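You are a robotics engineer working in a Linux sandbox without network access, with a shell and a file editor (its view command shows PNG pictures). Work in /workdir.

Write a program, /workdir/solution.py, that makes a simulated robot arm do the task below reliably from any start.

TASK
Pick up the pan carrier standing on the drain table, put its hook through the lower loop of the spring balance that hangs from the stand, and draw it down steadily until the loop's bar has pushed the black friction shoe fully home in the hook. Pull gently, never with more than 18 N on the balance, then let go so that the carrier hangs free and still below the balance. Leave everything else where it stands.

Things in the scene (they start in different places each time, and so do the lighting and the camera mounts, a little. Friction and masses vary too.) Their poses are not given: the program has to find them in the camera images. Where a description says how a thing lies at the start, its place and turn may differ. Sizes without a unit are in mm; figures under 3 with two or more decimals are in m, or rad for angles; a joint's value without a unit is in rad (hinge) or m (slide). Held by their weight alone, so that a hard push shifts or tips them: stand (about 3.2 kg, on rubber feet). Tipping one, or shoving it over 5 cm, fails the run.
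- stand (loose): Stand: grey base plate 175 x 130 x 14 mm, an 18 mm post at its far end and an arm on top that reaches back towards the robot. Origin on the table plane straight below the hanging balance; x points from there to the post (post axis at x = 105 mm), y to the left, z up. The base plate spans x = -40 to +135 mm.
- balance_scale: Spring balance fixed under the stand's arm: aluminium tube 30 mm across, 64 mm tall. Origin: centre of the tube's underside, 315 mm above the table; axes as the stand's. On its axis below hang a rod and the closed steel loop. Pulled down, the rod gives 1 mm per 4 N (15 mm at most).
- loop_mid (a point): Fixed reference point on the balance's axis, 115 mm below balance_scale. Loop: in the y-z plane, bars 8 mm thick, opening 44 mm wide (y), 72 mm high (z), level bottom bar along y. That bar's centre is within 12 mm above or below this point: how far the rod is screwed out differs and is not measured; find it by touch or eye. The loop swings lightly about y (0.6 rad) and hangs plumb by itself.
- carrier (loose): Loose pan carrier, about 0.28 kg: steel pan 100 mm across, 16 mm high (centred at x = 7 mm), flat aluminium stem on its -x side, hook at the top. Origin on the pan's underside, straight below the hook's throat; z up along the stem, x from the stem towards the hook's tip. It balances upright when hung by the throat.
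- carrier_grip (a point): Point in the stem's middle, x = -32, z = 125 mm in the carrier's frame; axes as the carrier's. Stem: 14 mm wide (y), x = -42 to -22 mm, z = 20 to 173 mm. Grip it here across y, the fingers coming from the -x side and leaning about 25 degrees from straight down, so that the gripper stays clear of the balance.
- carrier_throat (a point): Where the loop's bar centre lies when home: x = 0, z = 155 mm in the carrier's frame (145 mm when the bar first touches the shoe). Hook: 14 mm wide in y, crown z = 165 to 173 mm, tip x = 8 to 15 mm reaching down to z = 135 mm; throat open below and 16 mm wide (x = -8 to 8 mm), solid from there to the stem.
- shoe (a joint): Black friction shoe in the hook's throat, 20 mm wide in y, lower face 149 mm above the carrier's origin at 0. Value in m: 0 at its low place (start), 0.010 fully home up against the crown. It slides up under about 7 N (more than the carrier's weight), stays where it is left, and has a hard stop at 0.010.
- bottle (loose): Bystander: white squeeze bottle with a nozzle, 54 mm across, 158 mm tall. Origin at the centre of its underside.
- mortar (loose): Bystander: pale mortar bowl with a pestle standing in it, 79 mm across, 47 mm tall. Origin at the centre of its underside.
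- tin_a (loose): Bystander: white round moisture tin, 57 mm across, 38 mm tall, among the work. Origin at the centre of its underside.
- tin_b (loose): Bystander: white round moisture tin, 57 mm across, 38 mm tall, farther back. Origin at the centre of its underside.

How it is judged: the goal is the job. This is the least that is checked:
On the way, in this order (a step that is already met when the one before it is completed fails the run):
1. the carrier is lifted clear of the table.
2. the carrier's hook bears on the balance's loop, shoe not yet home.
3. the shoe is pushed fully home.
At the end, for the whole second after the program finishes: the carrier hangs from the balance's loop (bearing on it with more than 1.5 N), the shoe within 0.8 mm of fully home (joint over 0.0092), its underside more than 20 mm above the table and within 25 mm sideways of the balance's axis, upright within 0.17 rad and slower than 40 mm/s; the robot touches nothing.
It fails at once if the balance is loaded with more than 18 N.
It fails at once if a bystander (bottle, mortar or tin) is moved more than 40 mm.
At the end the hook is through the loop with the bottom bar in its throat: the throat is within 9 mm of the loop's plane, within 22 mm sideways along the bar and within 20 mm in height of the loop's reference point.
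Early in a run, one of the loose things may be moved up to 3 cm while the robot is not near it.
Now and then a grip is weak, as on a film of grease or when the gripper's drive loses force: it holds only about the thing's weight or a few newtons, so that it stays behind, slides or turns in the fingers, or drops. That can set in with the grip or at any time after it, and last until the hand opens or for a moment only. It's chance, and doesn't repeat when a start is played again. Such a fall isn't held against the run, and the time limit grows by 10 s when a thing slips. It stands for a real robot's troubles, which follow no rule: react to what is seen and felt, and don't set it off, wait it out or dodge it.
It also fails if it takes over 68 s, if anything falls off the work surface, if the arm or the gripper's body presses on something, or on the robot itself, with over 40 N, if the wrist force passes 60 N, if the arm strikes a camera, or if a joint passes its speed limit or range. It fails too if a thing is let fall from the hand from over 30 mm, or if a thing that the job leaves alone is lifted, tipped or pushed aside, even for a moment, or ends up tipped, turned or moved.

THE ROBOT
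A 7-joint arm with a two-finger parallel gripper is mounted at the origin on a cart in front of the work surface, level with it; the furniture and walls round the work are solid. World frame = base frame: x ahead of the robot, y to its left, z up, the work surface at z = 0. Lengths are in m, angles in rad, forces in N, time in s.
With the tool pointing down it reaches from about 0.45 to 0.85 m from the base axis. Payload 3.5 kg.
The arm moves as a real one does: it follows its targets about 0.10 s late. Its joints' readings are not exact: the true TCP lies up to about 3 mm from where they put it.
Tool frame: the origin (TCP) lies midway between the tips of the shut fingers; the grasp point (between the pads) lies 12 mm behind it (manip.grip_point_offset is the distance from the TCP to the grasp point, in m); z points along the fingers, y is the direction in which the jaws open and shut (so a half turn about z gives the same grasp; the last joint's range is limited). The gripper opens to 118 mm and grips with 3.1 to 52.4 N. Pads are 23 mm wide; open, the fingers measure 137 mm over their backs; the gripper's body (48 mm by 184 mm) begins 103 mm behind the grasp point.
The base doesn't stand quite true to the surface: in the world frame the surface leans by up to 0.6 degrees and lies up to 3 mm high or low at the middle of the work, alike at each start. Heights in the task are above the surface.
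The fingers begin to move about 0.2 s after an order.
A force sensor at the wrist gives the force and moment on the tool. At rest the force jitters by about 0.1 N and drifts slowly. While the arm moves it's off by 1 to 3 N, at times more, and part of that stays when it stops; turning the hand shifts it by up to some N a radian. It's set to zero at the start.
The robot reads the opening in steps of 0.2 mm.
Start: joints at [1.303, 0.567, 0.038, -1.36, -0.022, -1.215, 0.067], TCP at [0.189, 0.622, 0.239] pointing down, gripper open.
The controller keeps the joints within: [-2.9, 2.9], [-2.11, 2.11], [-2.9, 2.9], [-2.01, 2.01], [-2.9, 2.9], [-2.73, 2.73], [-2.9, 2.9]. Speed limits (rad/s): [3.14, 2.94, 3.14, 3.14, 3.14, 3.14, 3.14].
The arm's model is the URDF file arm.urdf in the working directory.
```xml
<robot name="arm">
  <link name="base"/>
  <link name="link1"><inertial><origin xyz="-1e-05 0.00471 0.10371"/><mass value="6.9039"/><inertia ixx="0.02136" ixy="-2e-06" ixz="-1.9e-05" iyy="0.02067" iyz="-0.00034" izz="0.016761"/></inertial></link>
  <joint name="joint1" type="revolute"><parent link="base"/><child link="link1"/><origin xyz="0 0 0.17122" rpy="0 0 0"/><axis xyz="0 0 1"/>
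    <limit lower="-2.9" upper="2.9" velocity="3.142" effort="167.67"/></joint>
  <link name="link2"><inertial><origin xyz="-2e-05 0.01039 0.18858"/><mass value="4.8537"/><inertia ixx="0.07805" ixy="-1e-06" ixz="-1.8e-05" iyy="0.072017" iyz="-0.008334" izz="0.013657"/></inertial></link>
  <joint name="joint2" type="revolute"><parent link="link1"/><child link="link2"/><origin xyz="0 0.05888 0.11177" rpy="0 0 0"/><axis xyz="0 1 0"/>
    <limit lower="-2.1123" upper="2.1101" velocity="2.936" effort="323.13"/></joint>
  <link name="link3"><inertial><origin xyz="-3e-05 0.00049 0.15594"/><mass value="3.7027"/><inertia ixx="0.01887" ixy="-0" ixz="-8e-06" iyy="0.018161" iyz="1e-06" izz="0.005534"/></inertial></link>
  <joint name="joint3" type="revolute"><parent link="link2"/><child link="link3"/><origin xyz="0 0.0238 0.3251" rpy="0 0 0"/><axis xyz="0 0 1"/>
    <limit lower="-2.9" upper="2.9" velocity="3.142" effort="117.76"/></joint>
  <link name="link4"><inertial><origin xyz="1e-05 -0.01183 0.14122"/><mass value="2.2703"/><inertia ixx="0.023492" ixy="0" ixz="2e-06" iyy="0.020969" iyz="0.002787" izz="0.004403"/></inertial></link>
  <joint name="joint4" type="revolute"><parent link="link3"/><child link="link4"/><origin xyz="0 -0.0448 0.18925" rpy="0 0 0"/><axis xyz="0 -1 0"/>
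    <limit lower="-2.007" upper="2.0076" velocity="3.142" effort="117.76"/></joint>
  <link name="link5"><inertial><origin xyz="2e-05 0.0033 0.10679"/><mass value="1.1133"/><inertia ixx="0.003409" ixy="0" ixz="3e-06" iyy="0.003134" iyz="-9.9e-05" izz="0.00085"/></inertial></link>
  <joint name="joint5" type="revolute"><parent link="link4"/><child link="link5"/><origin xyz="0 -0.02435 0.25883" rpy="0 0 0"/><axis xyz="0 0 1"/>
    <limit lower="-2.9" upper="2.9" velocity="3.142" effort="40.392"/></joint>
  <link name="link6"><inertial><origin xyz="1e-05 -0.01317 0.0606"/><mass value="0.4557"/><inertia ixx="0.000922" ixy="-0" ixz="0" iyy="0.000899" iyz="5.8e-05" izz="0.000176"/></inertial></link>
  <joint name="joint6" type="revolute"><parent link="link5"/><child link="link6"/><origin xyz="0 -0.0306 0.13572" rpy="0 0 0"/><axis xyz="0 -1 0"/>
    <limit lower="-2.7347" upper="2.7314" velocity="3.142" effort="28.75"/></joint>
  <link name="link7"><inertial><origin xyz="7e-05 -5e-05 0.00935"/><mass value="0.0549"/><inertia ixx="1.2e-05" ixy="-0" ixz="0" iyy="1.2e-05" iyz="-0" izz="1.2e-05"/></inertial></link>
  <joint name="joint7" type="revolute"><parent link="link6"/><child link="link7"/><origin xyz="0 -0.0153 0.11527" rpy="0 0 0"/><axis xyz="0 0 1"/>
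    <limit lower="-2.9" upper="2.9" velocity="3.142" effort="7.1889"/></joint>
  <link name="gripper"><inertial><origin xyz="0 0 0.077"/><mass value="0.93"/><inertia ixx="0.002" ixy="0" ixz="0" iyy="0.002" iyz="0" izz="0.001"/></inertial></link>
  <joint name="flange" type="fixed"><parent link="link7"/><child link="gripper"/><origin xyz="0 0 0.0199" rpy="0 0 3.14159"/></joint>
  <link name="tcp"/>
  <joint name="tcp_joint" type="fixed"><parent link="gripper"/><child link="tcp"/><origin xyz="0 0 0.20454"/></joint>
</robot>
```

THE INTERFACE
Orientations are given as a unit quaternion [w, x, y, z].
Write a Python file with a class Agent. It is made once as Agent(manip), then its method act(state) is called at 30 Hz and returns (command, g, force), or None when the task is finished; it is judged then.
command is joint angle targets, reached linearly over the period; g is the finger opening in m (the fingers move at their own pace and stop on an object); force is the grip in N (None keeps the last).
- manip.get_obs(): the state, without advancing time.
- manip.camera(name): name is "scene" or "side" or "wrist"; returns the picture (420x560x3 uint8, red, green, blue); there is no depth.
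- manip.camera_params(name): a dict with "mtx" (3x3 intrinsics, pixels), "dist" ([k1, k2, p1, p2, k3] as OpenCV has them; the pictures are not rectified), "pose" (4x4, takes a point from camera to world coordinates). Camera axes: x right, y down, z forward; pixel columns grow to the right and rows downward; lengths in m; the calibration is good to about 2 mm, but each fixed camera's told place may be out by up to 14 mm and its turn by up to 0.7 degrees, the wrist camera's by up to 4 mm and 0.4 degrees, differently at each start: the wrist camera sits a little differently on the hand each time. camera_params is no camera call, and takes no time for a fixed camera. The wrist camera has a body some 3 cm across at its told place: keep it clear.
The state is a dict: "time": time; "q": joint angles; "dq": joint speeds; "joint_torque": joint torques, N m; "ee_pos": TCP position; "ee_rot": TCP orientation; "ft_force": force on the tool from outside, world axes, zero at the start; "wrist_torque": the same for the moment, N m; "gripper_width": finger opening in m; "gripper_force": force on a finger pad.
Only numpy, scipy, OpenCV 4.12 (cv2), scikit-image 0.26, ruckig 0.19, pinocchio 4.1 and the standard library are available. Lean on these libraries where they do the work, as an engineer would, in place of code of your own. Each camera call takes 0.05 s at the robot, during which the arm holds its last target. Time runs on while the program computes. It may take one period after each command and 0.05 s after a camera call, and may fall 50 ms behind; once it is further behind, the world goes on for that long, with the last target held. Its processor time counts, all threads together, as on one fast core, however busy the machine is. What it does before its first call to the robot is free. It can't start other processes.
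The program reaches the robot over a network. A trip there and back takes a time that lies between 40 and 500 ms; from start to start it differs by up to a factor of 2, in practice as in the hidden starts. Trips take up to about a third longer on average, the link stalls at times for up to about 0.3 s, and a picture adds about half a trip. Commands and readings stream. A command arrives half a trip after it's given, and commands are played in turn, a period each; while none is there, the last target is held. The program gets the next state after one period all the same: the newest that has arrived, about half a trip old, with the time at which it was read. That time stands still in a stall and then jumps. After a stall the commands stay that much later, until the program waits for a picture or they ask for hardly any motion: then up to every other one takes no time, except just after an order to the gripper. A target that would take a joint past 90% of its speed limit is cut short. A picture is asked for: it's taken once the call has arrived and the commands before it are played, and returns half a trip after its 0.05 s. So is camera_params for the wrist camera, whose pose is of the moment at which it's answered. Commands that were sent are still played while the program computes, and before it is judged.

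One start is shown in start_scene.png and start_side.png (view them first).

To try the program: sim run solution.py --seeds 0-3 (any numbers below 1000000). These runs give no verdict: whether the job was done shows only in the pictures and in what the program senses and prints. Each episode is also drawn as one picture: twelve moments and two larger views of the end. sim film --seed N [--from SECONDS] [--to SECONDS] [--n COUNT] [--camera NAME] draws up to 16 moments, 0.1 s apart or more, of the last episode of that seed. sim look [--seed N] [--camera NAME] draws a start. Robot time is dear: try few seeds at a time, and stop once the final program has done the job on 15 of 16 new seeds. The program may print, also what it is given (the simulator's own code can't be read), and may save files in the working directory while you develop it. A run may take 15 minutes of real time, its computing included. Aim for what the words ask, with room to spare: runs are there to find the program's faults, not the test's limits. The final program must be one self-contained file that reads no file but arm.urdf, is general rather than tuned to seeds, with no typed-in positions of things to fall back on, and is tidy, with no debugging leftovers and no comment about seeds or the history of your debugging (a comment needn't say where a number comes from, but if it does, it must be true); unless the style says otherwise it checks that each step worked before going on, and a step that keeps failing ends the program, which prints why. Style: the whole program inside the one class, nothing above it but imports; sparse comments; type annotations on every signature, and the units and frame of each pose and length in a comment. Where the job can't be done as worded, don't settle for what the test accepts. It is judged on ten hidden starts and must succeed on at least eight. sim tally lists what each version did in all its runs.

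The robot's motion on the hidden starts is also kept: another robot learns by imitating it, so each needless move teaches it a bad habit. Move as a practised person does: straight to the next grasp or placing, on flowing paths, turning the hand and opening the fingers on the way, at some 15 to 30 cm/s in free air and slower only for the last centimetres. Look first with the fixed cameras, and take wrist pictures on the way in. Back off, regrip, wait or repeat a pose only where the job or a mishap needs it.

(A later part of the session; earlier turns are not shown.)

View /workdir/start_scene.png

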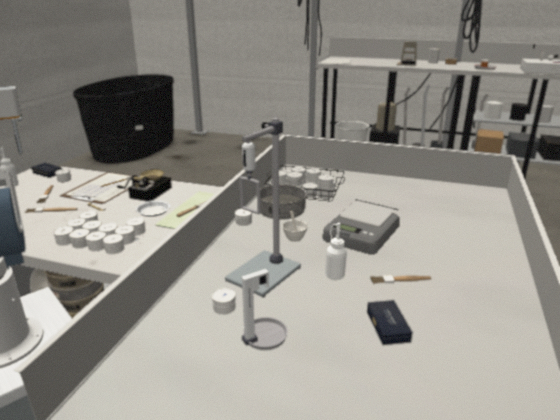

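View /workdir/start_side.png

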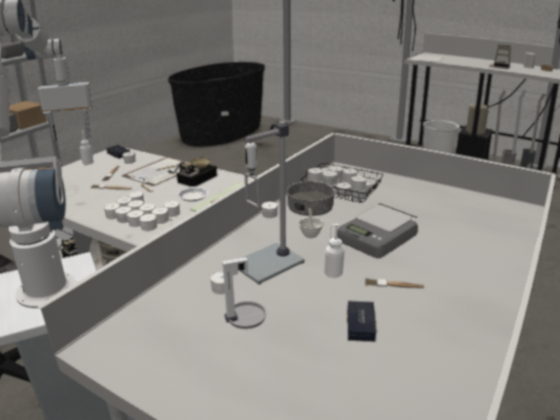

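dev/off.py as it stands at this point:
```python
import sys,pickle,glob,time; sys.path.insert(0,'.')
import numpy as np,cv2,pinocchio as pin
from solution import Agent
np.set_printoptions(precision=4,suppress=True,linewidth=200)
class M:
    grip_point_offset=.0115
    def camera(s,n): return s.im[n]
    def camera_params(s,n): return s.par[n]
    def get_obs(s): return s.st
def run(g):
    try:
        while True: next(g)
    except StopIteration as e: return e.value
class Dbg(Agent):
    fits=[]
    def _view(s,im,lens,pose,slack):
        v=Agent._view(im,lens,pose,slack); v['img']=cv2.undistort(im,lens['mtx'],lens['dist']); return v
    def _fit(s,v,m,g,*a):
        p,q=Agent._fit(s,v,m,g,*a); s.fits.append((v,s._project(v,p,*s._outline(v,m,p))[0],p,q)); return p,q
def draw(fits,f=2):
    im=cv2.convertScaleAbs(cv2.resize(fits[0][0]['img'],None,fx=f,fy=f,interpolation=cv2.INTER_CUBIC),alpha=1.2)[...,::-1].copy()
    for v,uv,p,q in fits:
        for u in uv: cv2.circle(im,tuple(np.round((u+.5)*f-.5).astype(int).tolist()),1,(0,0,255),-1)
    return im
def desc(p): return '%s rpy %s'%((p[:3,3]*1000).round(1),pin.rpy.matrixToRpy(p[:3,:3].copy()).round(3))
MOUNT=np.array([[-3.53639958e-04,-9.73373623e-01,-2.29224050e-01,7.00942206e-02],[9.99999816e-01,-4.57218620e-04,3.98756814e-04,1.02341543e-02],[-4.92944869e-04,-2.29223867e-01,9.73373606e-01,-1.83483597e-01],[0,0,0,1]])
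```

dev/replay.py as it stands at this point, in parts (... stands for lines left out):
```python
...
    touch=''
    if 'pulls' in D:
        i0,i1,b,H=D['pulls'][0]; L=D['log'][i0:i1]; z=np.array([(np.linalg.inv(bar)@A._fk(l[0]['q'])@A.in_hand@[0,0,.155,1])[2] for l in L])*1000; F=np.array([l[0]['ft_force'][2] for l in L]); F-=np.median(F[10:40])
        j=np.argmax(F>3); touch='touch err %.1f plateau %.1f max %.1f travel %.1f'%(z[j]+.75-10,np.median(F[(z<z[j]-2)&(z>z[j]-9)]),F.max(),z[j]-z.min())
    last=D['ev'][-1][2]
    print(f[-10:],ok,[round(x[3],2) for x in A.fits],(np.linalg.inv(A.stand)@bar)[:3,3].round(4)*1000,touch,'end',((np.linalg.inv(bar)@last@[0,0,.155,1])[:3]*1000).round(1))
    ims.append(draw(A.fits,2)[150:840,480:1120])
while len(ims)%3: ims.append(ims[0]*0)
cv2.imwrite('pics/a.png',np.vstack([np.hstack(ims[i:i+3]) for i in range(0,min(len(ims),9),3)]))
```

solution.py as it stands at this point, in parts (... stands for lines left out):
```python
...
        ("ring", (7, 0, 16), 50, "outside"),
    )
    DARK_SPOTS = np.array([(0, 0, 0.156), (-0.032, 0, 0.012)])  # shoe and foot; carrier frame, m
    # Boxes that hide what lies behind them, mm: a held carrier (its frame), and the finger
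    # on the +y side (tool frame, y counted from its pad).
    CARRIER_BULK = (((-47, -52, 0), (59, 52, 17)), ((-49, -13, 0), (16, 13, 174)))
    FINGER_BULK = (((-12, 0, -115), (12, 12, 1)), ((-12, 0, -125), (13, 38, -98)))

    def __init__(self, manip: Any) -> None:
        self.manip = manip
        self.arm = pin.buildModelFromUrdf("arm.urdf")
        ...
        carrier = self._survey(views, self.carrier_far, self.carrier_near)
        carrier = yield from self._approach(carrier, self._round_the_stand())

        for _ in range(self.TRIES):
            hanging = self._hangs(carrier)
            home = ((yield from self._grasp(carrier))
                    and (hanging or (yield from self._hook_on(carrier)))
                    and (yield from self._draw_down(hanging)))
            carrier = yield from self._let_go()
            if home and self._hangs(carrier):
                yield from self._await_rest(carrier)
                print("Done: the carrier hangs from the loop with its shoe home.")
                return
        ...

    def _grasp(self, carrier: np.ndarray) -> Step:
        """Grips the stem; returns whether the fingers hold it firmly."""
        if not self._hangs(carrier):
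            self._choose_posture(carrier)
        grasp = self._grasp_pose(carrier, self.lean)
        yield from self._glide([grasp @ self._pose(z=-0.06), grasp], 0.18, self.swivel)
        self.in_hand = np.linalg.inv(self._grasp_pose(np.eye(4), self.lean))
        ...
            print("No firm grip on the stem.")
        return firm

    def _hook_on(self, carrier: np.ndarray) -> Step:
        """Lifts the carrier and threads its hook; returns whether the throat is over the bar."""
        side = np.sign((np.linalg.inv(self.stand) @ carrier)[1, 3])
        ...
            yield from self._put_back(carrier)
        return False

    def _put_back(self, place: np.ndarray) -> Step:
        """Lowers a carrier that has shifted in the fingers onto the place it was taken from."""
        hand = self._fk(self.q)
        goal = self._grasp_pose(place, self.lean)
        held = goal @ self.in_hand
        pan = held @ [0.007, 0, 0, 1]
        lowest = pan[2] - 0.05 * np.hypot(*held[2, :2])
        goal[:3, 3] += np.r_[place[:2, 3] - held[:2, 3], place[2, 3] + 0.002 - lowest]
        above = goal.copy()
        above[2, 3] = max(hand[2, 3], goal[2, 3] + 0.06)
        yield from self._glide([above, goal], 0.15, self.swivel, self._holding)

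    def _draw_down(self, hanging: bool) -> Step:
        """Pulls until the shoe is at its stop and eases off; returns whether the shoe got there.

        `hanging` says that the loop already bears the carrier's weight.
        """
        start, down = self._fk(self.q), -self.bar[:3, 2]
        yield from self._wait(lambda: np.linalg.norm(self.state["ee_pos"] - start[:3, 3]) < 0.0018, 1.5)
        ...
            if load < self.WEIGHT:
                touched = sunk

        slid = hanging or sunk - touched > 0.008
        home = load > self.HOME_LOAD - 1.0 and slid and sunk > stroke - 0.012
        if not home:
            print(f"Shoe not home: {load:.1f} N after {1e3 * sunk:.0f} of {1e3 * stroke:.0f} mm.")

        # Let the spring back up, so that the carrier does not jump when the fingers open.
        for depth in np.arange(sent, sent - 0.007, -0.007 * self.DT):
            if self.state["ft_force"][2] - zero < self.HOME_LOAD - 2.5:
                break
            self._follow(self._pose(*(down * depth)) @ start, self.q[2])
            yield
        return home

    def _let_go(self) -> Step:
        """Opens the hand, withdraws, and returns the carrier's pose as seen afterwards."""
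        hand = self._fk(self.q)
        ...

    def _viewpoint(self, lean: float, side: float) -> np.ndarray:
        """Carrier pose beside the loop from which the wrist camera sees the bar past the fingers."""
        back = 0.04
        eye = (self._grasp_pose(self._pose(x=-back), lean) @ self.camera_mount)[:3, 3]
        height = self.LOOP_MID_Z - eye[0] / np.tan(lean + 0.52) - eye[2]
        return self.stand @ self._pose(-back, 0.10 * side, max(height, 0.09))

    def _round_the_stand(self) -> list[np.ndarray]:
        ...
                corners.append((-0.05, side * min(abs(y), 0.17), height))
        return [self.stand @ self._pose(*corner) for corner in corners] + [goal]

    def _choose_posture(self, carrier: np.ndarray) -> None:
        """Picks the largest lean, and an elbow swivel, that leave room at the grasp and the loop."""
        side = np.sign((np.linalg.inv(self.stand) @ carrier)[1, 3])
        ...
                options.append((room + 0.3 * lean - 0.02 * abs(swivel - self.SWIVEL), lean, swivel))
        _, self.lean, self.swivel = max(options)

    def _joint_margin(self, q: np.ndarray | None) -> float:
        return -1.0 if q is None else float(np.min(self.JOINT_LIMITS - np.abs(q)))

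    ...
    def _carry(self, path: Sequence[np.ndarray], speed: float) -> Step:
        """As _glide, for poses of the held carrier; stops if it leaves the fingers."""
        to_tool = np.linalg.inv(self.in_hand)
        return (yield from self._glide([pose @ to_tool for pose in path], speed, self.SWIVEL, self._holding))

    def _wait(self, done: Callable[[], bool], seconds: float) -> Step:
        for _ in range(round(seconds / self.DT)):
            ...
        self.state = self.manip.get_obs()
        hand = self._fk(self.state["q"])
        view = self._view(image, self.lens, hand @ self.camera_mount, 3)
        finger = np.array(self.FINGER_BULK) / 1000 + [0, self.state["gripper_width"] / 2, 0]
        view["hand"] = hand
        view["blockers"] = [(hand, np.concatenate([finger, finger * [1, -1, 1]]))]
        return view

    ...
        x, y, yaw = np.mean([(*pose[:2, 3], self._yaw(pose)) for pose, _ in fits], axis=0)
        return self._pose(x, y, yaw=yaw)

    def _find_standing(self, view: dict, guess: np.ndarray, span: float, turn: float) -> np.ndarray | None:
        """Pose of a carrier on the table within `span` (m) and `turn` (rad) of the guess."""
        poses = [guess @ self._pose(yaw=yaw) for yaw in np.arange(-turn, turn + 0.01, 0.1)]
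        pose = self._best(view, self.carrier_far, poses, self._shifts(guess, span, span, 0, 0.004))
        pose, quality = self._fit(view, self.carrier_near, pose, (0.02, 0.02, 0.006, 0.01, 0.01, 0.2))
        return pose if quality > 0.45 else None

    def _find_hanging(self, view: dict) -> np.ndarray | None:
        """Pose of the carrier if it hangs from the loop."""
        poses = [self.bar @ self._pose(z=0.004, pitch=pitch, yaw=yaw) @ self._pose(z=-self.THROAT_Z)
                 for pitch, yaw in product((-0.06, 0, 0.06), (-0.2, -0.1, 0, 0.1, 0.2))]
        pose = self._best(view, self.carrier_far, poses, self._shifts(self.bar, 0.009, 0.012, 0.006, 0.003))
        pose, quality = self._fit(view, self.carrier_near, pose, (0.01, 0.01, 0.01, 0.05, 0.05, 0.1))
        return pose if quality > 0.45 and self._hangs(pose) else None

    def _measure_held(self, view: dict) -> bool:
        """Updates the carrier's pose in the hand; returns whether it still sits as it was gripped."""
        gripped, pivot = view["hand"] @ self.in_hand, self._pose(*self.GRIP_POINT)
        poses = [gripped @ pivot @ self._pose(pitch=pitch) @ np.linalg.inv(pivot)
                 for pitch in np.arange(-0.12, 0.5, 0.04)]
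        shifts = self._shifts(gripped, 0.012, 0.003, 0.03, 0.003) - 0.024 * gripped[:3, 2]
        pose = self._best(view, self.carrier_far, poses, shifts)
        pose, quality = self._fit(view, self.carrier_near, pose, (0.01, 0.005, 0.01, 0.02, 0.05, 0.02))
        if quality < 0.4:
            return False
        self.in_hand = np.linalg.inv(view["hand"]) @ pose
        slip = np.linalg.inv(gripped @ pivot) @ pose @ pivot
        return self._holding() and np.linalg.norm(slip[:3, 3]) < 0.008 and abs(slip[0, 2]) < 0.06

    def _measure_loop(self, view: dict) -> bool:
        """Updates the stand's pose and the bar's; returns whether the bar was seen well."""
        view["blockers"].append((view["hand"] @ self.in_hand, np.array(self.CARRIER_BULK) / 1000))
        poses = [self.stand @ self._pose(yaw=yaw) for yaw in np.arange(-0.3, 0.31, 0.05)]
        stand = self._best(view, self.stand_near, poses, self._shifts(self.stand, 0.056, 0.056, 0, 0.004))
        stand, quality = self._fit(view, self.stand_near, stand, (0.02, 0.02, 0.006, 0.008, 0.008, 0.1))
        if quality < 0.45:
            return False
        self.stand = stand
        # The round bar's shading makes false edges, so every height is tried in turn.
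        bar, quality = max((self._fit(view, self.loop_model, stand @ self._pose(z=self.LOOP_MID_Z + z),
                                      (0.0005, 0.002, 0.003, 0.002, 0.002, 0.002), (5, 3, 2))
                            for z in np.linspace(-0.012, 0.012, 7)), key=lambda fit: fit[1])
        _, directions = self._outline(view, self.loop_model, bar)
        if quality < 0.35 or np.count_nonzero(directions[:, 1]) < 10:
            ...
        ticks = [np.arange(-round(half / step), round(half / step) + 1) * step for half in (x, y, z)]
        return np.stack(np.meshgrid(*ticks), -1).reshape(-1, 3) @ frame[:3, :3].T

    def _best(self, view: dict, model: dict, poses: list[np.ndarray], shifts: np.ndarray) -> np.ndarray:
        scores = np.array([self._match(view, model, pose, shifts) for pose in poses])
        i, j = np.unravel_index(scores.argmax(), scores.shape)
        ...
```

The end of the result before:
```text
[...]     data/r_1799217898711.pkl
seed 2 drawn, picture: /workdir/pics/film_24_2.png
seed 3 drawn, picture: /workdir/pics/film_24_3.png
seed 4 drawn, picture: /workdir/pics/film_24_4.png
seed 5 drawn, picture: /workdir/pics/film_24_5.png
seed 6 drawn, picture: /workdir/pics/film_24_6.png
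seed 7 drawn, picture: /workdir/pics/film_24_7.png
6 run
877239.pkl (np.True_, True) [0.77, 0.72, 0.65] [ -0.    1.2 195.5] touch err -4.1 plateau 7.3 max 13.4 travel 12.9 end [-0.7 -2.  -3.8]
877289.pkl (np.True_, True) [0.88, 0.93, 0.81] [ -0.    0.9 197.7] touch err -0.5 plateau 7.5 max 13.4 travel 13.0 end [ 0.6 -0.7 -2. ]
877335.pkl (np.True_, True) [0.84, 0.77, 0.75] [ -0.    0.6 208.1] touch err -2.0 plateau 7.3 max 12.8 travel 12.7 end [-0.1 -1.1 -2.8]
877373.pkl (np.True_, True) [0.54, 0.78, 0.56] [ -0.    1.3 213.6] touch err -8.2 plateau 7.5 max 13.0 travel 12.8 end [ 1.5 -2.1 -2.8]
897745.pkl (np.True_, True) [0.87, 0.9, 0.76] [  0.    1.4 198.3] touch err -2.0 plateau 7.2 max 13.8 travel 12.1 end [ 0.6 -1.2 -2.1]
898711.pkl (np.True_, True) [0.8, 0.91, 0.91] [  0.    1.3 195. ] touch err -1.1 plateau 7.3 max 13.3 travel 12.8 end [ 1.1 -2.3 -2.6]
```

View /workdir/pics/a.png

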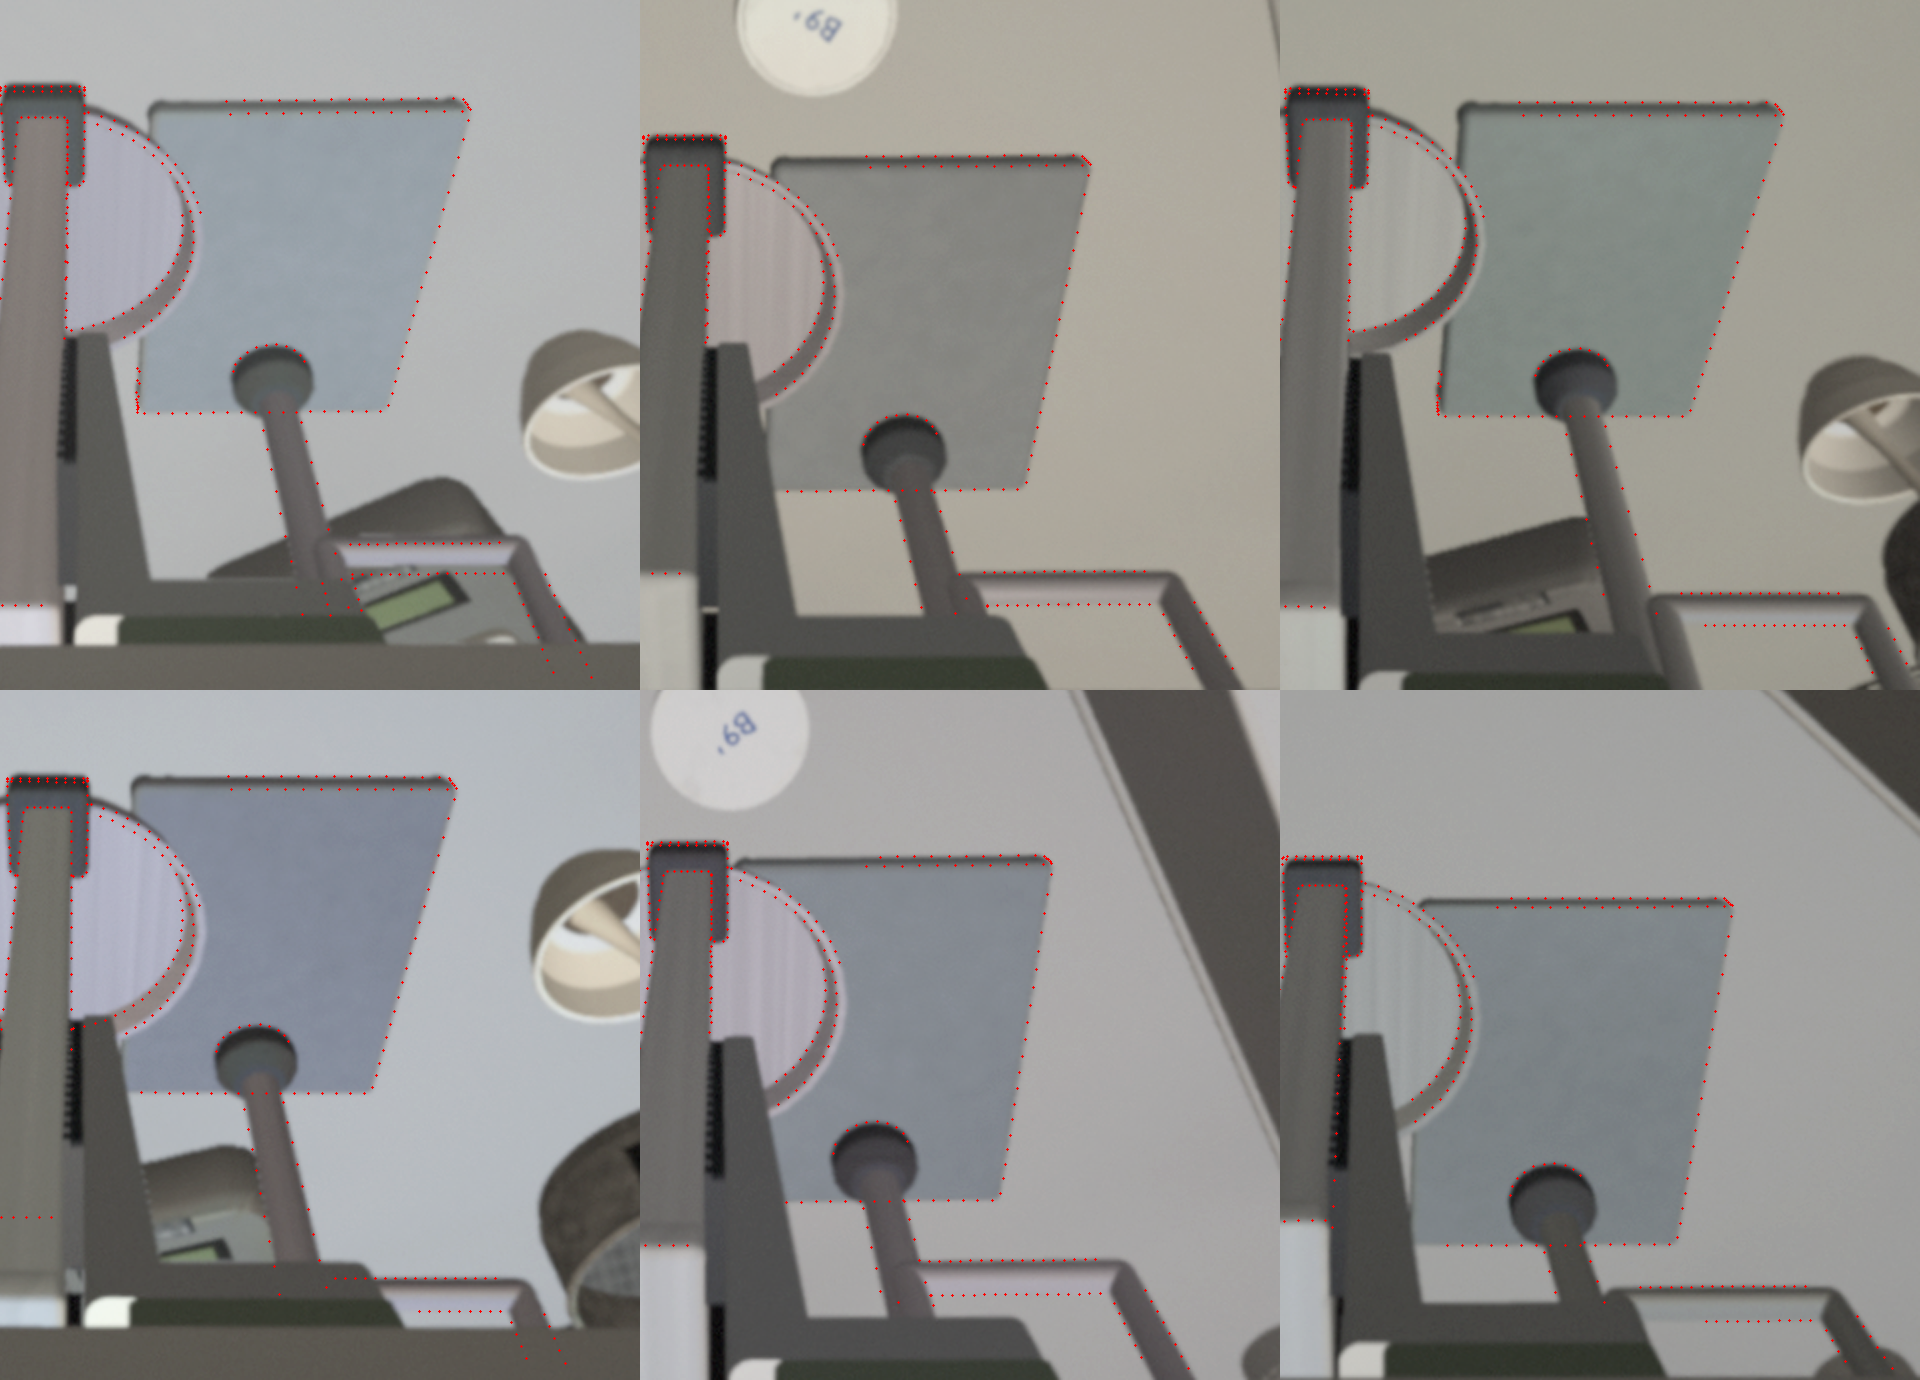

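```bash
cd /workdir; python - <<'E'
s=open('solution.py').read()
def cut(a,b,new):
    global s
    i=s.index(a); j=s.index(b,i); s=s[:i]+new+s[j:]
def rep(a,b):
    global s
    assert a in s,a; s=s.replace(a,b)
cut("    # Boxes that hide","    def __init__",'''    # Boxes that hide what lies behind them, mm: a held carrier (its frame), and the finger,
    # its slide and the housing on the +y side (tool frame, y counted from the pad).
    CARRIER_BULK = (((-47, -52, 0), (59, 52, 17)), ((-49, -13, 0), (16, 13, 174)))
    HAND_BULK = (((-12, 0, -115), (12, 12, 1)), ((-12, 0, -125), (13, 38, -98)),
                 ((-20, -60, -160), (20, 85, -115)))

''')
rep('''        finger = np.array(self.FINGER_BULK)''','''        half = np.array(self.HAND_BULK)''')
rep("[finger, finger * [1, -1, 1]]","[half, half * [1, -1, 1]]")
cut("        for _ in range(self.TRIES):","            carrier = yield from self._let_go()",'''        for _ in range(self.TRIES):
            if not (yield from self._grasp(carrier)):
                home = False
            elif self._hangs(carrier):
                home = (yield from self._draw_down(True)) == "home"
            else:
                home = yield from self._hang_up(carrier)
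''')
rep('''        if not self._hangs(carrier):
            self._choose_posture(carrier)
''','''        if self._hangs(carrier):
            self.swivel = self.SWIVEL
        else:
            self._choose_posture(carrier)
''')
cut("    def _hook_on","    def _put_back",'''    def _hang_up(self, carrier: np.ndarray) -> Step:
        """Lifts the carrier, threads its hook and draws it down; returns whether the shoe is home."""
        side = self._side(carrier)
        path = self._carry_path(carrier, side)
        for _ in range(self.TRIES):
            if not (yield from self._carry(path, 0.22)):
                return False
            view = yield from self._wrist_view()
            if not self._holding():
                print("The carrier has left the fingers.")
                return False
            if not self._measure_held(view):
                print("The carrier has slipped in the fingers: setting it down.")
                break
            if not self._measure_loop(view):
                path = [self._viewpoint(self.lean, side)]
                continue
            if self._reach(self.lean, side) < 0:
                print("The loop is too near for this grip: setting the carrier down.")
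                break

            # The hook goes in mid-way up the opening, then down until its tip is just over the bar.
            through, over = 0.021 - self.TIP_Z, 0.008 - self.TIP_Z
            thread = [self.bar @ self._pose(x=x, z=through) for x in (-0.04, -0.018, 0.0)]
            if not (yield from self._carry([*thread, self.bar @ self._pose(z=over)], 0.12)):
                return False
            outcome = yield from self._draw_down(False)
            if outcome != "missed":
                return outcome == "home"
            if not (yield from self._carry([self.bar @ self._pose(z=through + 0.006)], 0.08)):
                return False
            path = [self.bar @ self._pose(x=-0.07, z=through + 0.006), self._viewpoint(self.lean, side)]
        else:
            raise RuntimeError("the loop is not found, or the hook keeps missing it")
        yield from self._put_back(carrier)
        return False

''')
rep('''Lowers a carrier that has shifted in the fingers onto the place it was taken from.''','''Lowers the carrier, however it sits in the fingers, onto the place it was taken from.''')
rep("place[2, 3] + 0.002 - lowest","place[2, 3] + 0.006 - lowest")
rep('''        """Pulls until the shoe is at its stop and eases off; returns whether the shoe got there.

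        `hanging` says that the loop already bears the carrier's weight.
''','''        """Pulls until the shoe is at its stop, then eases off.

        `hanging` says that the loop already bears the carrier's weight. Returns "home",
        "missed" (the bar is not in the throat) or "slipped" (hooked, but the grip gave way).
''')
cut("        slid = hanging or","        # Let the spring",'''        stopped = load > self.HOME_LOAD - 1.0
        if stopped and (hanging or (sunk - touched > 0.008 and sunk > stroke - 0.012)):
            outcome = "home"
        else:
            missed = self._holding() and not hanging and (stopped or load < 0.5 * self.WEIGHT)
            outcome = "missed" if missed else "slipped"
            print(f"The pull {outcome}: {load:.1f} N after {1e3 * sunk:.0f} of {1e3 * stroke:.0f} mm.")

''')
rep("            yield\n        return home\n","            yield\n        return outcome\n")
rep("        back = 0.04\n","        back = 0.035\n"); rep("np.tan(lean + 0.52)","np.tan(lean + 0.48)"); rep("0.10 * side, max(height, 0.09))","0.11 * side, height)")
cut("    def _choose_posture","    def _joint_margin",'''    def _side(self, carrier: np.ndarray) -> float:
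        """+1 if the carrier is to the stand's left, -1 if to its right or under it."""
        return 1.0 if (np.linalg.inv(self.stand) @ carrier)[1, 3] > 0.06 else -1.0

    def _reach(self, lean: float, side: float) -> float:
        """Least joint margin in rad while a carrier gripped at this lean is hung up."""
        poses = (self.stand @ self._pose(z=0.03), self.stand @ self._pose(x=-0.035, z=0.074),
                 self._viewpoint(lean, side))
        return min(self._joint_margin(self._solve(self._grasp_pose(pose, lean), self.SWIVEL))
                   for pose in poses) - 0.005

    def _choose_posture(self, carrier: np.ndarray) -> None:
        """Picks the largest lean, and an elbow swivel, that leave room at the grasp and the loop."""
        options = []
        for lean in self.LEANS:
            # The stand may yet turn out nearer than it seems, hence the wider margin there.
            at_loop = self._reach(lean, self._side(carrier)) / 0.08
            tools = self._grasp_pose(carrier, lean), self._hover_pose(carrier, lean)
            for swivel in (-1.6, -1.4, -1.2, -1.0):
                qs = [self._solve(tool, swivel) for tool in tools]
                room = min(at_loop, 1.0, *((self._joint_margin(q) - 0.01) / 0.03 for q in qs))
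                reachable = room > 0
                if reachable:
                    room = min(room, *(self._clearance(q) / 0.045 for q in qs))
                options.append((reachable, room + 0.3 * lean - 0.02 * abs(swivel - self.SWIVEL), lean, swivel))
        *_, self.lean, self.swivel = max(options)

''')
rep('''        return (yield from self._glide([pose @ to_tool for pose in path], speed, self.SWIVEL, self._holding))
''','''        held = yield from self._glide([pose @ to_tool for pose in path], speed, self.SWIVEL, self._holding)
        if not held:
            print("The carrier has left the fingers.")
        return held
''')
cut("    def _find_standing","    def _measure_loop",'''    def _find_standing(self, view: dict, guess: np.ndarray, span: float, turn: float) -> np.ndarray | None:
        """Pose of a carrier on the table within `span` (m) and `turn` (rad) of the guess."""
        poses = [guess @ self._pose(yaw=yaw) for yaw in np.arange(-turn, turn + 0.01, 0.1)]
        starts = self._best(view, self.carrier_far, poses, self._shifts(guess, span, span, 0, 0.004), 3)
        pose, quality = self._fit_carrier(view, starts, (0.02, 0.02, 0.006, 0.01, 0.01, 0.2))
        if quality < 0.68:  # it may have landed on the base plate, or askew on its edge
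            tilts = np.arange(-0.16, 0.17, 0.04)
            poses = [pose @ pin.exp6(np.array([0, 0, 0.008, roll, pitch, 0])).homogeneous
                     for roll, pitch in product(tilts, tilts)]
            starts = self._best(view, self.carrier_far, poses, self._shifts(pose, 0.016, 0.012, 0.008, 0.004), 4)
            askew, support = self._fit_carrier(view, starts, (0.02, 0.02, 0.01, 0.05, 0.05, 0.2))
            if support > quality + 0.05:
                pose, quality = askew, support
        return pose if quality > 0.55 else None

    def _find_hanging(self, view: dict) -> np.ndarray | None:
        """Pose of the carrier if it hangs from the loop."""
        poses = [self.bar @ self._pose(z=0.004, pitch=pitch, yaw=yaw) @ self._pose(z=-self.THROAT_Z)
                 for pitch, yaw in product((-0.05, 0, 0.05), (-0.2, -0.1, 0, 0.1, 0.2))]
        starts = self._best(view, self.carrier_far, poses, self._shifts(self.bar, 0.009, 0.012, 0.009, 0.003), 2)
        starts.append(self.bar @ self._pose(z=-self.THROAT_Z))
        pose, quality = self._fit_carrier(view, starts, (0.01, 0.01, 0.01, 0.05, 0.05, 0.1))
        return pose if quality > 0.55 and self._hangs(pose) else None

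    def _measure_held(self, view: dict) -> bool:
        """Updates the carrier's pose in the hand; returns whether it is still held as it was gripped."""
        gripped, pivot = view["hand"] @ self.in_hand, self._pose(*self.GRIP_POINT)
        pose, quality = self._fit_carrier(view, [gripped], (0.002, 0.004, 0.002, 0.01, 0.005, 0.02))
        poses = [gripped @ pivot @ self._pose(pitch=pitch) @ np.linalg.inv(pivot)
                 for pitch in np.arange(-0.12, 0.6, 0.03)]
        shifts = self._shifts(gripped, 0.012, 0.003, 0.03, 0.003) - 0.024 * gripped[:3, 2]
        starts = self._best(view, self.carrier_far, poses, shifts, 4)
        moved, support = self._fit_carrier(view, starts, (0.01, 0.005, 0.01, 0.02, 0.05, 0.02))
        if support > quality + 0.04:
            pose, quality = moved, support
        if quality < 0.45:
            raise RuntimeError("the wrist camera cannot tell how the carrier sits in the fingers")
        self.in_hand = np.linalg.inv(view["hand"]) @ pose
        slip = np.linalg.inv(gripped @ pivot) @ pose @ pivot
        return bool(self._firm() and np.hypot(slip[0, 3], slip[2, 3]) < 0.006 and abs(slip[0, 2]) < 0.05)

''')
rep('''        stand = self._best(view, self.stand_near, poses, self._shifts(self.stand, 0.056, 0.056, 0, 0.004))
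''','''        stand, = self._best(view, self.stand_near, poses, self._shifts(self.stand, 0.056, 0.056, 0, 0.004), 1)
''')
cut("    def _best(","    def _fit(",'''    def _best(self, view: dict, model: dict, poses: list[np.ndarray], shifts: np.ndarray,
              count: int) -> list[np.ndarray]:
        """The `count` poses that match best, each moved by its best shift."""
        scores = np.array([self._match(view, model, pose, shifts) for pose in poses])
        return [self._pose(*shifts[scores[i].argmax()]) @ poses[i] for i in np.argsort(-scores.max(1))[:count]]

    def _fit_carrier(self, view: dict, starts: list[np.ndarray], spread: Sequence[float]) -> tuple[np.ndarray, float]:
        return max((self._fit(view, self.carrier_near, start, spread) for start in starts), key=lambda fit: fit[1])

''')
open('solution.py','w').write(s)
r=open('dev/rec.txt').read()
r=r.replace("if 'hand' in v and nm != 'loop':","if 'hand' in v and nm == 'stand':").replace("    def _choose_posture","""    def _fit_carrier(s, v, st, sp):
        p, q = _Base._fit_carrier(s, v, st, sp); s.rec['ev'].append((len(s.rec['pics']), 'carrier', p, q))
        print('%.1f carrier %s %s q=%.2f' % (s.state['time'], (p[:3, 3]*1000).round(1), pin.rpy.matrixToRpy(p[:3, :3].copy()).round(3), q), '' if s.bar is None else 'throat-bar %s' % (1000*(np.linalg.inv(s.bar)@p@[0, 0, .155, 1])[:3]).round(1))
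        return p, q
    def _choose_posture""").replace("import pickle, time","import pickle, time\nnp.set_printoptions(suppress=True)")
open('dev/rec.txt','w').write(r)
E
cat > dev/replay.py <<'E'
import sys; sys.path.insert(0,'dev')
from off import *
m=M(); A=Dbg(m); A.camera_mount=MOUNT; ims=[]
for f in sys.argv[1:]:
    D=pickle.load(open(f,'rb')); A.lens=D['wrist']; A.bar=None
    def wv(p): m.im={'wrist':p['im']}; m.st=p['st']; return run(A._wrist_view())
    ev=[e for e in D['ev'] if e[1]=='loop']
    if not ev: continue
    k=ev[-1][0]; E={e[1]:e for e in D['ev'] if e[0]==k}
    c0=[e for e in D['ev'] if e[0]==3][-1][2]; A.fits=[]
    C=A._find_standing(wv(D['pics'][2]),A._pose(*c0[:2,3]+.013,yaw=A._yaw(c0)+.23),.06,.6); qs=[round(x[3],2) for x in A.fits]
    v=wv(D['pics'][k-1]); lean=np.arccos(-v['hand'][2,2]); lean=A.LEANS[abs(A.LEANS-lean).argmin()]
    g=A.in_hand=np.linalg.inv(A._grasp_pose(np.eye(4),lean)); A.stand=E['stand'][2]@A._pose(.005,-.007); A.fits=[]; t=time.process_time()
    ok=A._measure_held(v); held=A.fits[:]; A.fits=[]; ok=ok,A._measure_loop(v); t=time.process_time()-t
    A.fits=[max(held,key=lambda x:x[3]),A.fits[0],max(A.fits[1:],key=lambda x:x[3])]; bar=A.fits[-1][2]; ims.append(draw(A.fits,2)[150:840,480:1120])
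    touch=''
    if 'pulls' in D:
        i0,i1,b,H=D['pulls'][0]; L=D['log'][i0:i1]; z=np.array([(np.linalg.inv(bar)@A._fk(l[0]['q'])@A.in_hand@[0,0,.155,1])[2] for l in L])*1000; F=np.array([l[0]['ft_force'][2] for l in L]); F-=np.median(F[10:40])
        j=np.argmax(F>3); touch='touch err %.1f plateau %.1f max %.1f travel %.1f'%(z[j]+.75-10,np.median(F[(z<z[j]-2)&(z>z[j]-9)]),F.max(),z[j]-z.min())
        jj=[i for i in range(i1,len(D['log'])) if D['log'][i][0]['gripper_width']>.0145]
        if jj: touch+=' release %.1f'%(D['log'][jj[0]-2][0]['ft_force'][2]-np.median([l[0]['ft_force'][2] for l in L[10:40]]))
    print(f[-10:],qs,ok,[round(x[3],2) for x in held],[round(x[3],2) for x in A.fits[1:]],'slip',desc(np.linalg.inv(g)@A.in_hand),'t %.2f'%t)
    A.fits=[]; h=A._find_hanging(wv(D['pics'][-1]))
    print('     bar',(np.linalg.inv(A.stand)@bar)[:3,3].round(4)*1000,touch,'end',None if h is None else ((np.linalg.inv(bar)@h@[0,0,.155,1])[:3]*1000).round(1),[round(x[3],2) for x in A.fits])
while len(ims)%3: ims.append(ims[0]*0)
cv2.imwrite('pics/a.png',np.vstack([np.hstack(ims[i:i+3]) for i in range(0,min(len(ims),9),3)]))
E
export OMP_NUM_THREADS=1; python dev/replay.py data/r_* data/old/*;  python dev/kin.py | grep -v tight
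```

```text
877239.pkl [0.84, 0.84, 0.84] (True, True) [0.77, 0.78, 0.77, 0.79, 0.74] [0.72, 0.68] slip [ 0.3 -0.3 -0.6] rpy [-0.004  0.002 -0.004] t 0.19
     bar [ -0.    1.2 195.5] touch err -3.6 plateau 7.3 max 13.4 travel 12.9 release 4.3 end [ 0.2 -2.1 -4.7] [0.83, 0.83, 0.84]
877289.pkl [0.79, 0.76, 0.78] (True, True) [0.86, 0.88, 0.86, 0.88, 0.85] [0.93, 0.8] slip [-0.8  0.   1.8] rpy [-0.002  0.002 -0.001] t 0.18
     bar [ -0.    0.9 197.8] touch err -0.9 plateau 7.5 max 13.4 travel 13.0 release 0.9 end [ 0.6 -0.7 -1.9] [0.88, 0.88, 0.88]
877335.pkl [0.84, 0.85, 0.85] (True, True) [0.8, 0.83, 0.83, 0.59, 0.75] [0.77, 0.74] slip [ 1.   0.7 -0.6] rpy [ 0.001  0.001 -0.01 ] t 0.19
     bar [ -0.    0.6 208.1] touch err -1.3 plateau 7.3 max 12.8 travel 12.7 release 3.3 end [ 0.  -1.1 -3. ] [0.86, 0.86, 0.86]
877373.pkl [0.78, 0.78, 0.78] (True, True) [0.76, 0.74, 0.67, 0.55, 0.53] [0.78, 0.59] slip [ 1.   0.6 -0.7] rpy [-0.     0.001 -0.013] t 0.19
     bar [ -0.    1.3 213.6] touch err -1.4 plateau 7.5 max 13.0 travel 12.8 release 5.2 end [ 1.5 -2.1 -2.9] [0.84, 0.67, 0.57]
897745.pkl [0.77, 0.77, 0.76] (True, True) [0.85, 0.87, 0.87, 0.72, 0.78] [0.9, 0.75] slip [-1.   0.8  1.7] rpy [-0.003  0.002 -0.001] t 0.19
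     bar [  0.    1.4 198.3] touch err -2.3 plateau 7.2 max 13.8 travel 12.1 release 1.1 end [ 0.6 -1.1 -2.1] [0.88, 0.85, 0.88]
898711.pkl [0.83, 0.84, 0.83] (True, True) [0.82, 0.8, 0.76, 0.81, 0.8] [0.91, 0.9] slip [-1.4 -0.7  0.5] rpy [-0.     0.002  0.002] t 0.19
     bar [  0.    1.2 195. ] touch err -1.3 plateau 7.3 max 13.3 travel 12.8 release 2.1 end [ 1.1 -2.2 -2.5] [0.84, 0.81, 0.84]
734530.pkl [0.79, 0.79, 0.79] (True, True) [0.68, 0.7, 0.65, 0.69, 0.63] [0.9, 0.65] slip [ 0.5 -2.3 -0.5] rpy [0.003 0.001 0.004] t 0.21
     bar [ -0.    0.6 202.4] touch err -1.0 plateau 7.0 max 11.9 travel 12.4 release 11.8 end [-0.2 -0.1 -2.3] [0.79, 0.8, 0.78]
734558.pkl [0.74, 0.73, 0.74] (True, True) [0.85, 0.85, 0.84, 0.76, 0.79] [0.78, 0.76] slip [0.  0.5 0.1] rpy [-0.004  0.001 -0.007] t 0.19
     bar [  0.    1.5 201.6] touch err -0.1 plateau 7.1 max 12.2 travel 12.6 release 12.0 end [-0.  -1.1 -0.5] [0.84, 0.84, 0.85]
carry the arm cannot follow its path at [ 0.4  -0.21  0.  ] [ 0.49 -0.09] [ 0.59 -0.31] -0.52 10.0 -1.4 [ 0.18  1.46 -1.44 -2.    1.7  -1.41  1.54]
carry the arm cannot follow its path at [ 0.36 -0.28  0.  ] [ 0.48 -0.15] [ 0.46 -0.36] -0.57 10.0 -1.4 [ 0.01  1.44 -1.43 -1.99  1.69 -1.38  1.58]
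carry the arm cannot follow its path at [ 0.39 -0.24  0.  ] [ 0.51 -0.13] [ 0.56 -0.4 ] -0.10 10.0 -1.4 [ 0.13  1.46 -1.44 -2.    1.7  -1.4   1.6 ]
thread the arm cannot follow its path at [ 0.43 -0.14  0.02] [ 0.49 -0.04] [ 0.58 -0.35] -0.41 10.0 -1.4 [ 0.34  1.42 -1.45 -2.    1.66 -1.42  1.45]
carry the arm cannot follow its path at [ 0.39 -0.24  0.  ] [ 0.5  -0.11] [ 0.51 -0.42] -1.05 10.0 -1.4 [ 0.13  1.45 -1.43 -2.    1.69 -1.36  1.78]
carry the arm cannot follow its path at [ 0.37 -0.27  0.  ] [ 0.47 -0.15] [ 0.52 -0.35] -0.09 10.0 -1.4 [ 0.04  1.45 -1.43 -1.99  1.69 -1.39  1.56]
carry the arm cannot follow its path at [ 0.37 -0.27  0.  ] [ 0.49 -0.13] [ 0.49 -0.41] -0.92 10.0 -1.4 [ 0.07  1.44 -1.43 -1.99  1.69 -1.35  1.8 ]
carry the arm cannot follow its path at [ 0.39 -0.24  0.  ] [ 0.49 -0.13] [ 0.57 -0.4 ] -1.03 10.0 -1.4 [ 0.11  1.46 -1.44 -1.99  1.7  -1.41  1.55]
carry the arm cannot follow its path at [ 0.43 -0.29  0.07] [ 0.67 -0.13] [ 0.45 -0.3 ] -0.99 22.0 -1.4 [ 0.23  1.25 -1.4  -2.    1.67 -1.06  2.14]
carry the arm cannot follow its path at [ 0.37 -0.34  0.02] [ 0.62 -0.1 ] [ 0.36 -0.38] -0.30 19.0 -1.4 [-0.17  1.4  -1.41 -2.    1.8  -1.45  1.26]
carry the arm cannot follow its path at [ 0.41 -0.2   0.  ] [ 0.51 -0.05] [ 0.53 -0.42] -0.79 10.0 -1.4 [ 0.23  1.45 -1.43 -2.    1.69 -1.37  1.73]
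carry the arm cannot follow its path at [ 0.38 -0.32  0.05] [ 0.66 -0.16] [ 0.41 -0.33] -0.37 19.0 -1.4 [-0.07  1.27 -1.4  -2.    1.7  -1.34  1.4 ]
carry the arm cannot follow its path at [ 0.35 -0.28  0.  ] [ 0.46 -0.15] [ 0.5  -0.38] -0.22 10.0 -1.4 [-0.02  1.45 -1.43 -1.99  1.69 -1.41  1.46]
carry the arm cannot follow its path at [ 0.37 -0.26  0.  ] [ 0.48 -0.13] [ 0.53 -0.4 ] -1.05 10.0 -1.4 [ 0.06  1.45 -1.43 -1.99  1.69 -1.38  1.63]
carry the arm cannot follow its path at [ 0.42 -0.18  0.  ] [ 0.51 -0.07] [ 0.52 -0.39] -0.92 10.0 -1.4 [ 0.27  1.46 -1.44 -2.    1.7  -1.39  1.65]
carry the arm cannot follow its path at [ 0.34 -0.31  0.  ] [ 0.49 -0.17] [ 0.37 -0.38] -0.42 10.0 -1.4 [-0.07  1.43 -1.42 -2.    1.69 -1.37  1.58]
carry the arm cannot follow its path at [ 0.4  -0.23  0.  ] [ 0.5  -0.11] [ 0.55 -0.3 ] -0.33 10.0 -1.4 [ 0.14  1.46 -1.44 -1.99  1.7  -1.41  1.53]
carry the arm cannot follow its path at [ 0.42 -0.29  0.07] [ 0.63 -0.17] [ 0.45 -0.3 ] -0.98 22.0 -1.4 [ 0.2   1.25 -1.4  -2.    1.68 -1.08  2.08]
carry the arm cannot follow its path at [ 0.42 -0.16  0.  ] [ 0.51 -0.04] [ 0.66 -0.23] -0.81 10.0 -1.4 [ 0.3   1.46 -1.44 -2.    1.7  -1.41  1.54]
carry the arm cannot follow its path at [ 0.39 -0.24  0.  ] [ 0.5  -0.08] [ 0.38 -0.37] -0.43 10.0 -1.4 [ 0.11  1.44 -1.43 -2.    1.69 -1.4   1.49]
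carry the arm cannot follow its path at [ 0.36 -0.27  0.  ] [ 0.46 -0.16] [ 0.44 -0.36] -0.41 10.0 -1.4 [ 0.    1.45 -1.44 -2.    1.69 -1.43  1.39]
carry the arm cannot follow its path at [ 0.41 -0.2   0.  ] [ 0.52 -0.09] [ 0.45 -0.33] -1.12 10.0 -1.4 [ 0.21  1.45 -1.44 -2.    1.7  -1.4   1.58]
carry the arm cannot follow its path at [ 0.39 -0.22  0.  ] [ 0.48 -0.07] [ 0.51 -0.29] 0.03 10.0 -1.4 [ 0.14  1.44 -1.43 -2.    1.69 -1.4   1.45]
carry the arm cannot follow its path at [ 0.38 -0.26  0.  ] [ 0.47 -0.09] [ 0.53 -0.48] -0.91 10.0 -1.4 [ 0.07  1.45 -1.43 -1.99  1.69 -1.37  1.66]
carry the arm cannot follow its path at [ 0.38 -0.25  0.  ] [ 0.47 -0.14] [ 0.45 -0.4 ] -0.92 10.0 -1.4 [ 0.07  1.46 -1.44 -2.    1.7  -1.43  1.42]
carry the arm cannot follow its path at [ 0.42 -0.29  0.05] [ 0.58 -0.08] [ 0.44 -0.29] -0.88 19.0 -1.4 [ 0.15  1.27 -1.4  -2.    1.68 -1.18  1.89]
carry the arm cannot follow its path at [ 0.37 -0.27  0.  ] [ 0.48 -0.09] [ 0.42 -0.38] -0.74 10.0 -1.4 [ 0.04  1.44 -1.42 -2.    1.69 -1.38  1.57]
carry the arm cannot follow its path at [ 0.36 -0.28  0.  ] [ 0.46 -0.15] [ 0.48 -0.33] -0.79 10.0 -1.4 [ 0.04  1.44 -1.43 -2.    1.69 -1.37  1.65]
carry the arm cannot follow its path at [ 0.37 -0.27  0.  ] [ 0.49 -0.17] [ 0.39 -0.41] -0.54 10.0 -1.4 [ 0.04  1.46 -1.44 -2.    1.7  -1.4   1.55]
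carry the arm cannot follow its path at [ 0.45 -0.31  0.06] [ 0.58 -0.15] [ 0.47 -0.31] -1.08 25.0 -1.4 [ 0.12  1.29 -1.41 -2.    1.82 -1.19  1.77]
carry the arm cannot follow its path at [ 0.38 -0.25  0.  ] [ 0.48 -0.13] [ 0.5  -0.38] -0.38 10.0 -1.4 [ 0.07  1.45 -1.44 -1.99  1.69 -1.41  1.47]
carry the arm cannot follow its path at [ 0.4  -0.22  0.  ] [ 0.51 -0.07] [ 0.47 -0.4 ] -0.41 10.0 -1.4 [ 0.15  1.45 -1.43 -1.99  1.69 -1.39  1.58]
carry the arm cannot follow its path at [ 0.38 -0.26  0.  ] [ 0.51 -0.15] [ 0.47 -0.52] -1.00 10.0 -1.4 [ 0.09  1.45 -1.43 -1.99  1.69 -1.34  1.87]
carry the arm cannot follow its path at [ 0.33 -0.32  0.  ] [ 0.46 -0.17] [ 0.39 -0.42] -0.70 10.0 -1.4 [-0.09  1.43 -1.42 -2.    1.69 -1.36  1.65]
carry the arm cannot follow its path at [ 0.38 -0.25  0.  ] [ 0.49 -0.12] [ 0.43 -0.38] -0.19 10.0 -1.4 [ 0.07  1.45 -1.43 -2.    1.69 -1.4   1.49]
carry the arm cannot follow its path at [ 0.41 -0.2   0.  ] [ 0.53 -0.07] [ 0.53 -0.32] -1.04 10.0 -1.4 [ 0.24  1.45 -1.43 -2.    1.69 -1.37  1.7 ]
carry the arm cannot follow its path at [ 0.41 -0.19  0.  ] [ 0.48 -0.06] [ 0.51 -0.48] -0.79 10.0 -1.4 [ 0.21  1.46 -1.44 -2.    1.7  -1.43  1.42]
carry the arm cannot follow its path at [ 0.43 -0.26  0.07] [ 0.65 -0.11] [ 0.45 -0.27] -0.88 19.0 -1.4 [ 0.27  1.24 -1.4  -2.    1.62 -1.09  2.14]
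carry the arm cannot follow its path at [ 0.39 -0.24  0.  ] [ 0.49 -0.1 ] [ 0.53 -0.32] -0.04 10.0 -1.4 [ 0.13  1.44 -1.43 -1.99  1.69 -1.38  1.61]
carry the arm cannot follow its path at [ 0.41 -0.33  0.05] [ 0.65 -0.11] [ 0.43 -0.33] -0.96 22.0 -1.4 [ 0.11  1.28 -1.4  -2.    1.73 -1.12  2.01]
carry the arm cannot follow its path at [ 0.35 -0.35  0.07] [ 0.63 -0.17] [ 0.37 -0.37] -1.15 19.0 -1.4 [ 0.02  1.21 -1.4  -2.    1.59 -1.08  2.17]
carry the arm cannot follow its path at [ 0.35 -0.3   0.  ] [ 0.48 -0.16] [ 0.42 -0.45] -0.48 10.0 -1.4 [-0.03  1.44 -1.43 -1.99  1.69 -1.37  1.62]
carry the arm cannot follow its path at [ 0.4  -0.22  0.  ] [ 0.5  -0.08] [ 0.59 -0.34] -0.46 10.0 -1.4 [ 0.18  1.45 -1.44 -1.99  1.69 -1.39  1.59]
carry the arm cannot follow its path at [ 0.36 -0.28  0.  ] [ 0.49 -0.11] [ 0.48 -0.52] -1.11 10.0 -1.4 [ 0.05  1.44 -1.43 -1.99  1.68 -1.34  1.83]
carry the arm cannot follow its path at [ 0.43 -0.29  0.04] [ 0.68 -0.11] [ 0.46 -0.29] -1.02 22.0 -1.4 [ 0.14  1.31 -1.4  -2.    1.78 -1.19  1.84]
carry the arm cannot follow its path at [ 0.4  -0.22  0.  ] [ 0.5  -0.08] [ 0.45 -0.37] -0.16 10.0 -1.4 [ 0.15  1.45 -1.43 -2.    1.69 -1.41  1.47]
carry the arm cannot follow its path at [ 0.46 -0.29  0.04] [ 0.65 -0.15] [ 0.49 -0.3 ] -0.54 25.0 -1.4 [ 0.13  1.35 -1.41 -2.    1.88 -1.26  1.67]
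carry the arm cannot follow its path at [ 0.39 -0.24  0.  ] [ 0.49 -0.1 ] [ 0.47 -0.29] -0.30 10.0 -1.4 [ 0.09  1.44 -1.43 -1.99  1.69 -1.4   1.48]
thread the arm cannot follow its path at [ 0.42 -0.17  0.01] [ 0.49 -0.06] [ 0.39 -0.42] -0.75 10.0 -1.4 [ 0.28  1.44 -1.45 -2.    1.68 -1.43  1.41]
carry the arm cannot follow its path at [ 0.39 -0.25  0.  ] [ 0.5  -0.09] [ 0.46 -0.48] -0.95 10.0 -1.4 [ 0.11  1.45 -1.43 -1.99  1.69 -1.37  1.66]
carry the arm cannot follow its path at [ 0.41 -0.2   0.  ] [ 0.49 -0.06] [ 0.52 -0.24] -0.57 10.0 -1.4 [ 0.2   1.45 -1.43 -2.    1.69 -1.39  1.57]
carry the arm cannot follow its path at [ 0.4  -0.23  0.  ] [ 0.51 -0.12] [ 0.45 -0.34] -0.30 10.0 -1.4 [ 0.14  1.45 -1.43 -2.    1.69 -1.39  1.6 ]
carry the arm cannot follow its path at [ 0.4  -0.23  0.  ] [ 0.51 -0.11] [ 0.56 -0.33] -0.07 10.0 -1.4 [ 0.15  1.45 -1.43 -1.99  1.69 -1.38  1.64]
carry the arm cannot follow its path at [ 0.4  -0.22  0.  ] [ 0.49 -0.07] [ 0.49 -0.26] -0.13 10.0 -1.4 [ 0.17  1.44 -1.42 -2.    1.69 -1.37  1.59]
(array([10., 13., 16., 19., 22., 25.]), array([77, 22, 19, 24, 20, 84]))
0 [10.    -0.01   0.028  0.808  4.133  0.001  0.027  0.24   1.367 -0.071  0.003  0.429  1.367 -0.043  0.003  0.285  3.033]
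10 [10.     0.043  0.085  0.937  4.3    0.034  0.065  0.274  1.367 -0.044  0.022  0.529  1.6   -0.009  0.038  0.322  3.033]
50 [19.     0.122  0.171  1.145  4.5    0.083  0.232  0.351  1.367  0.03   0.095  0.786  2.033 -0.004  0.111  0.368  3.1  ]
100 [25.     0.24   0.369  1.897  4.967  0.242  0.65   0.554  1.367  0.094  0.399  1.727  2.8   -0.002  0.419  0.477  3.167]
```

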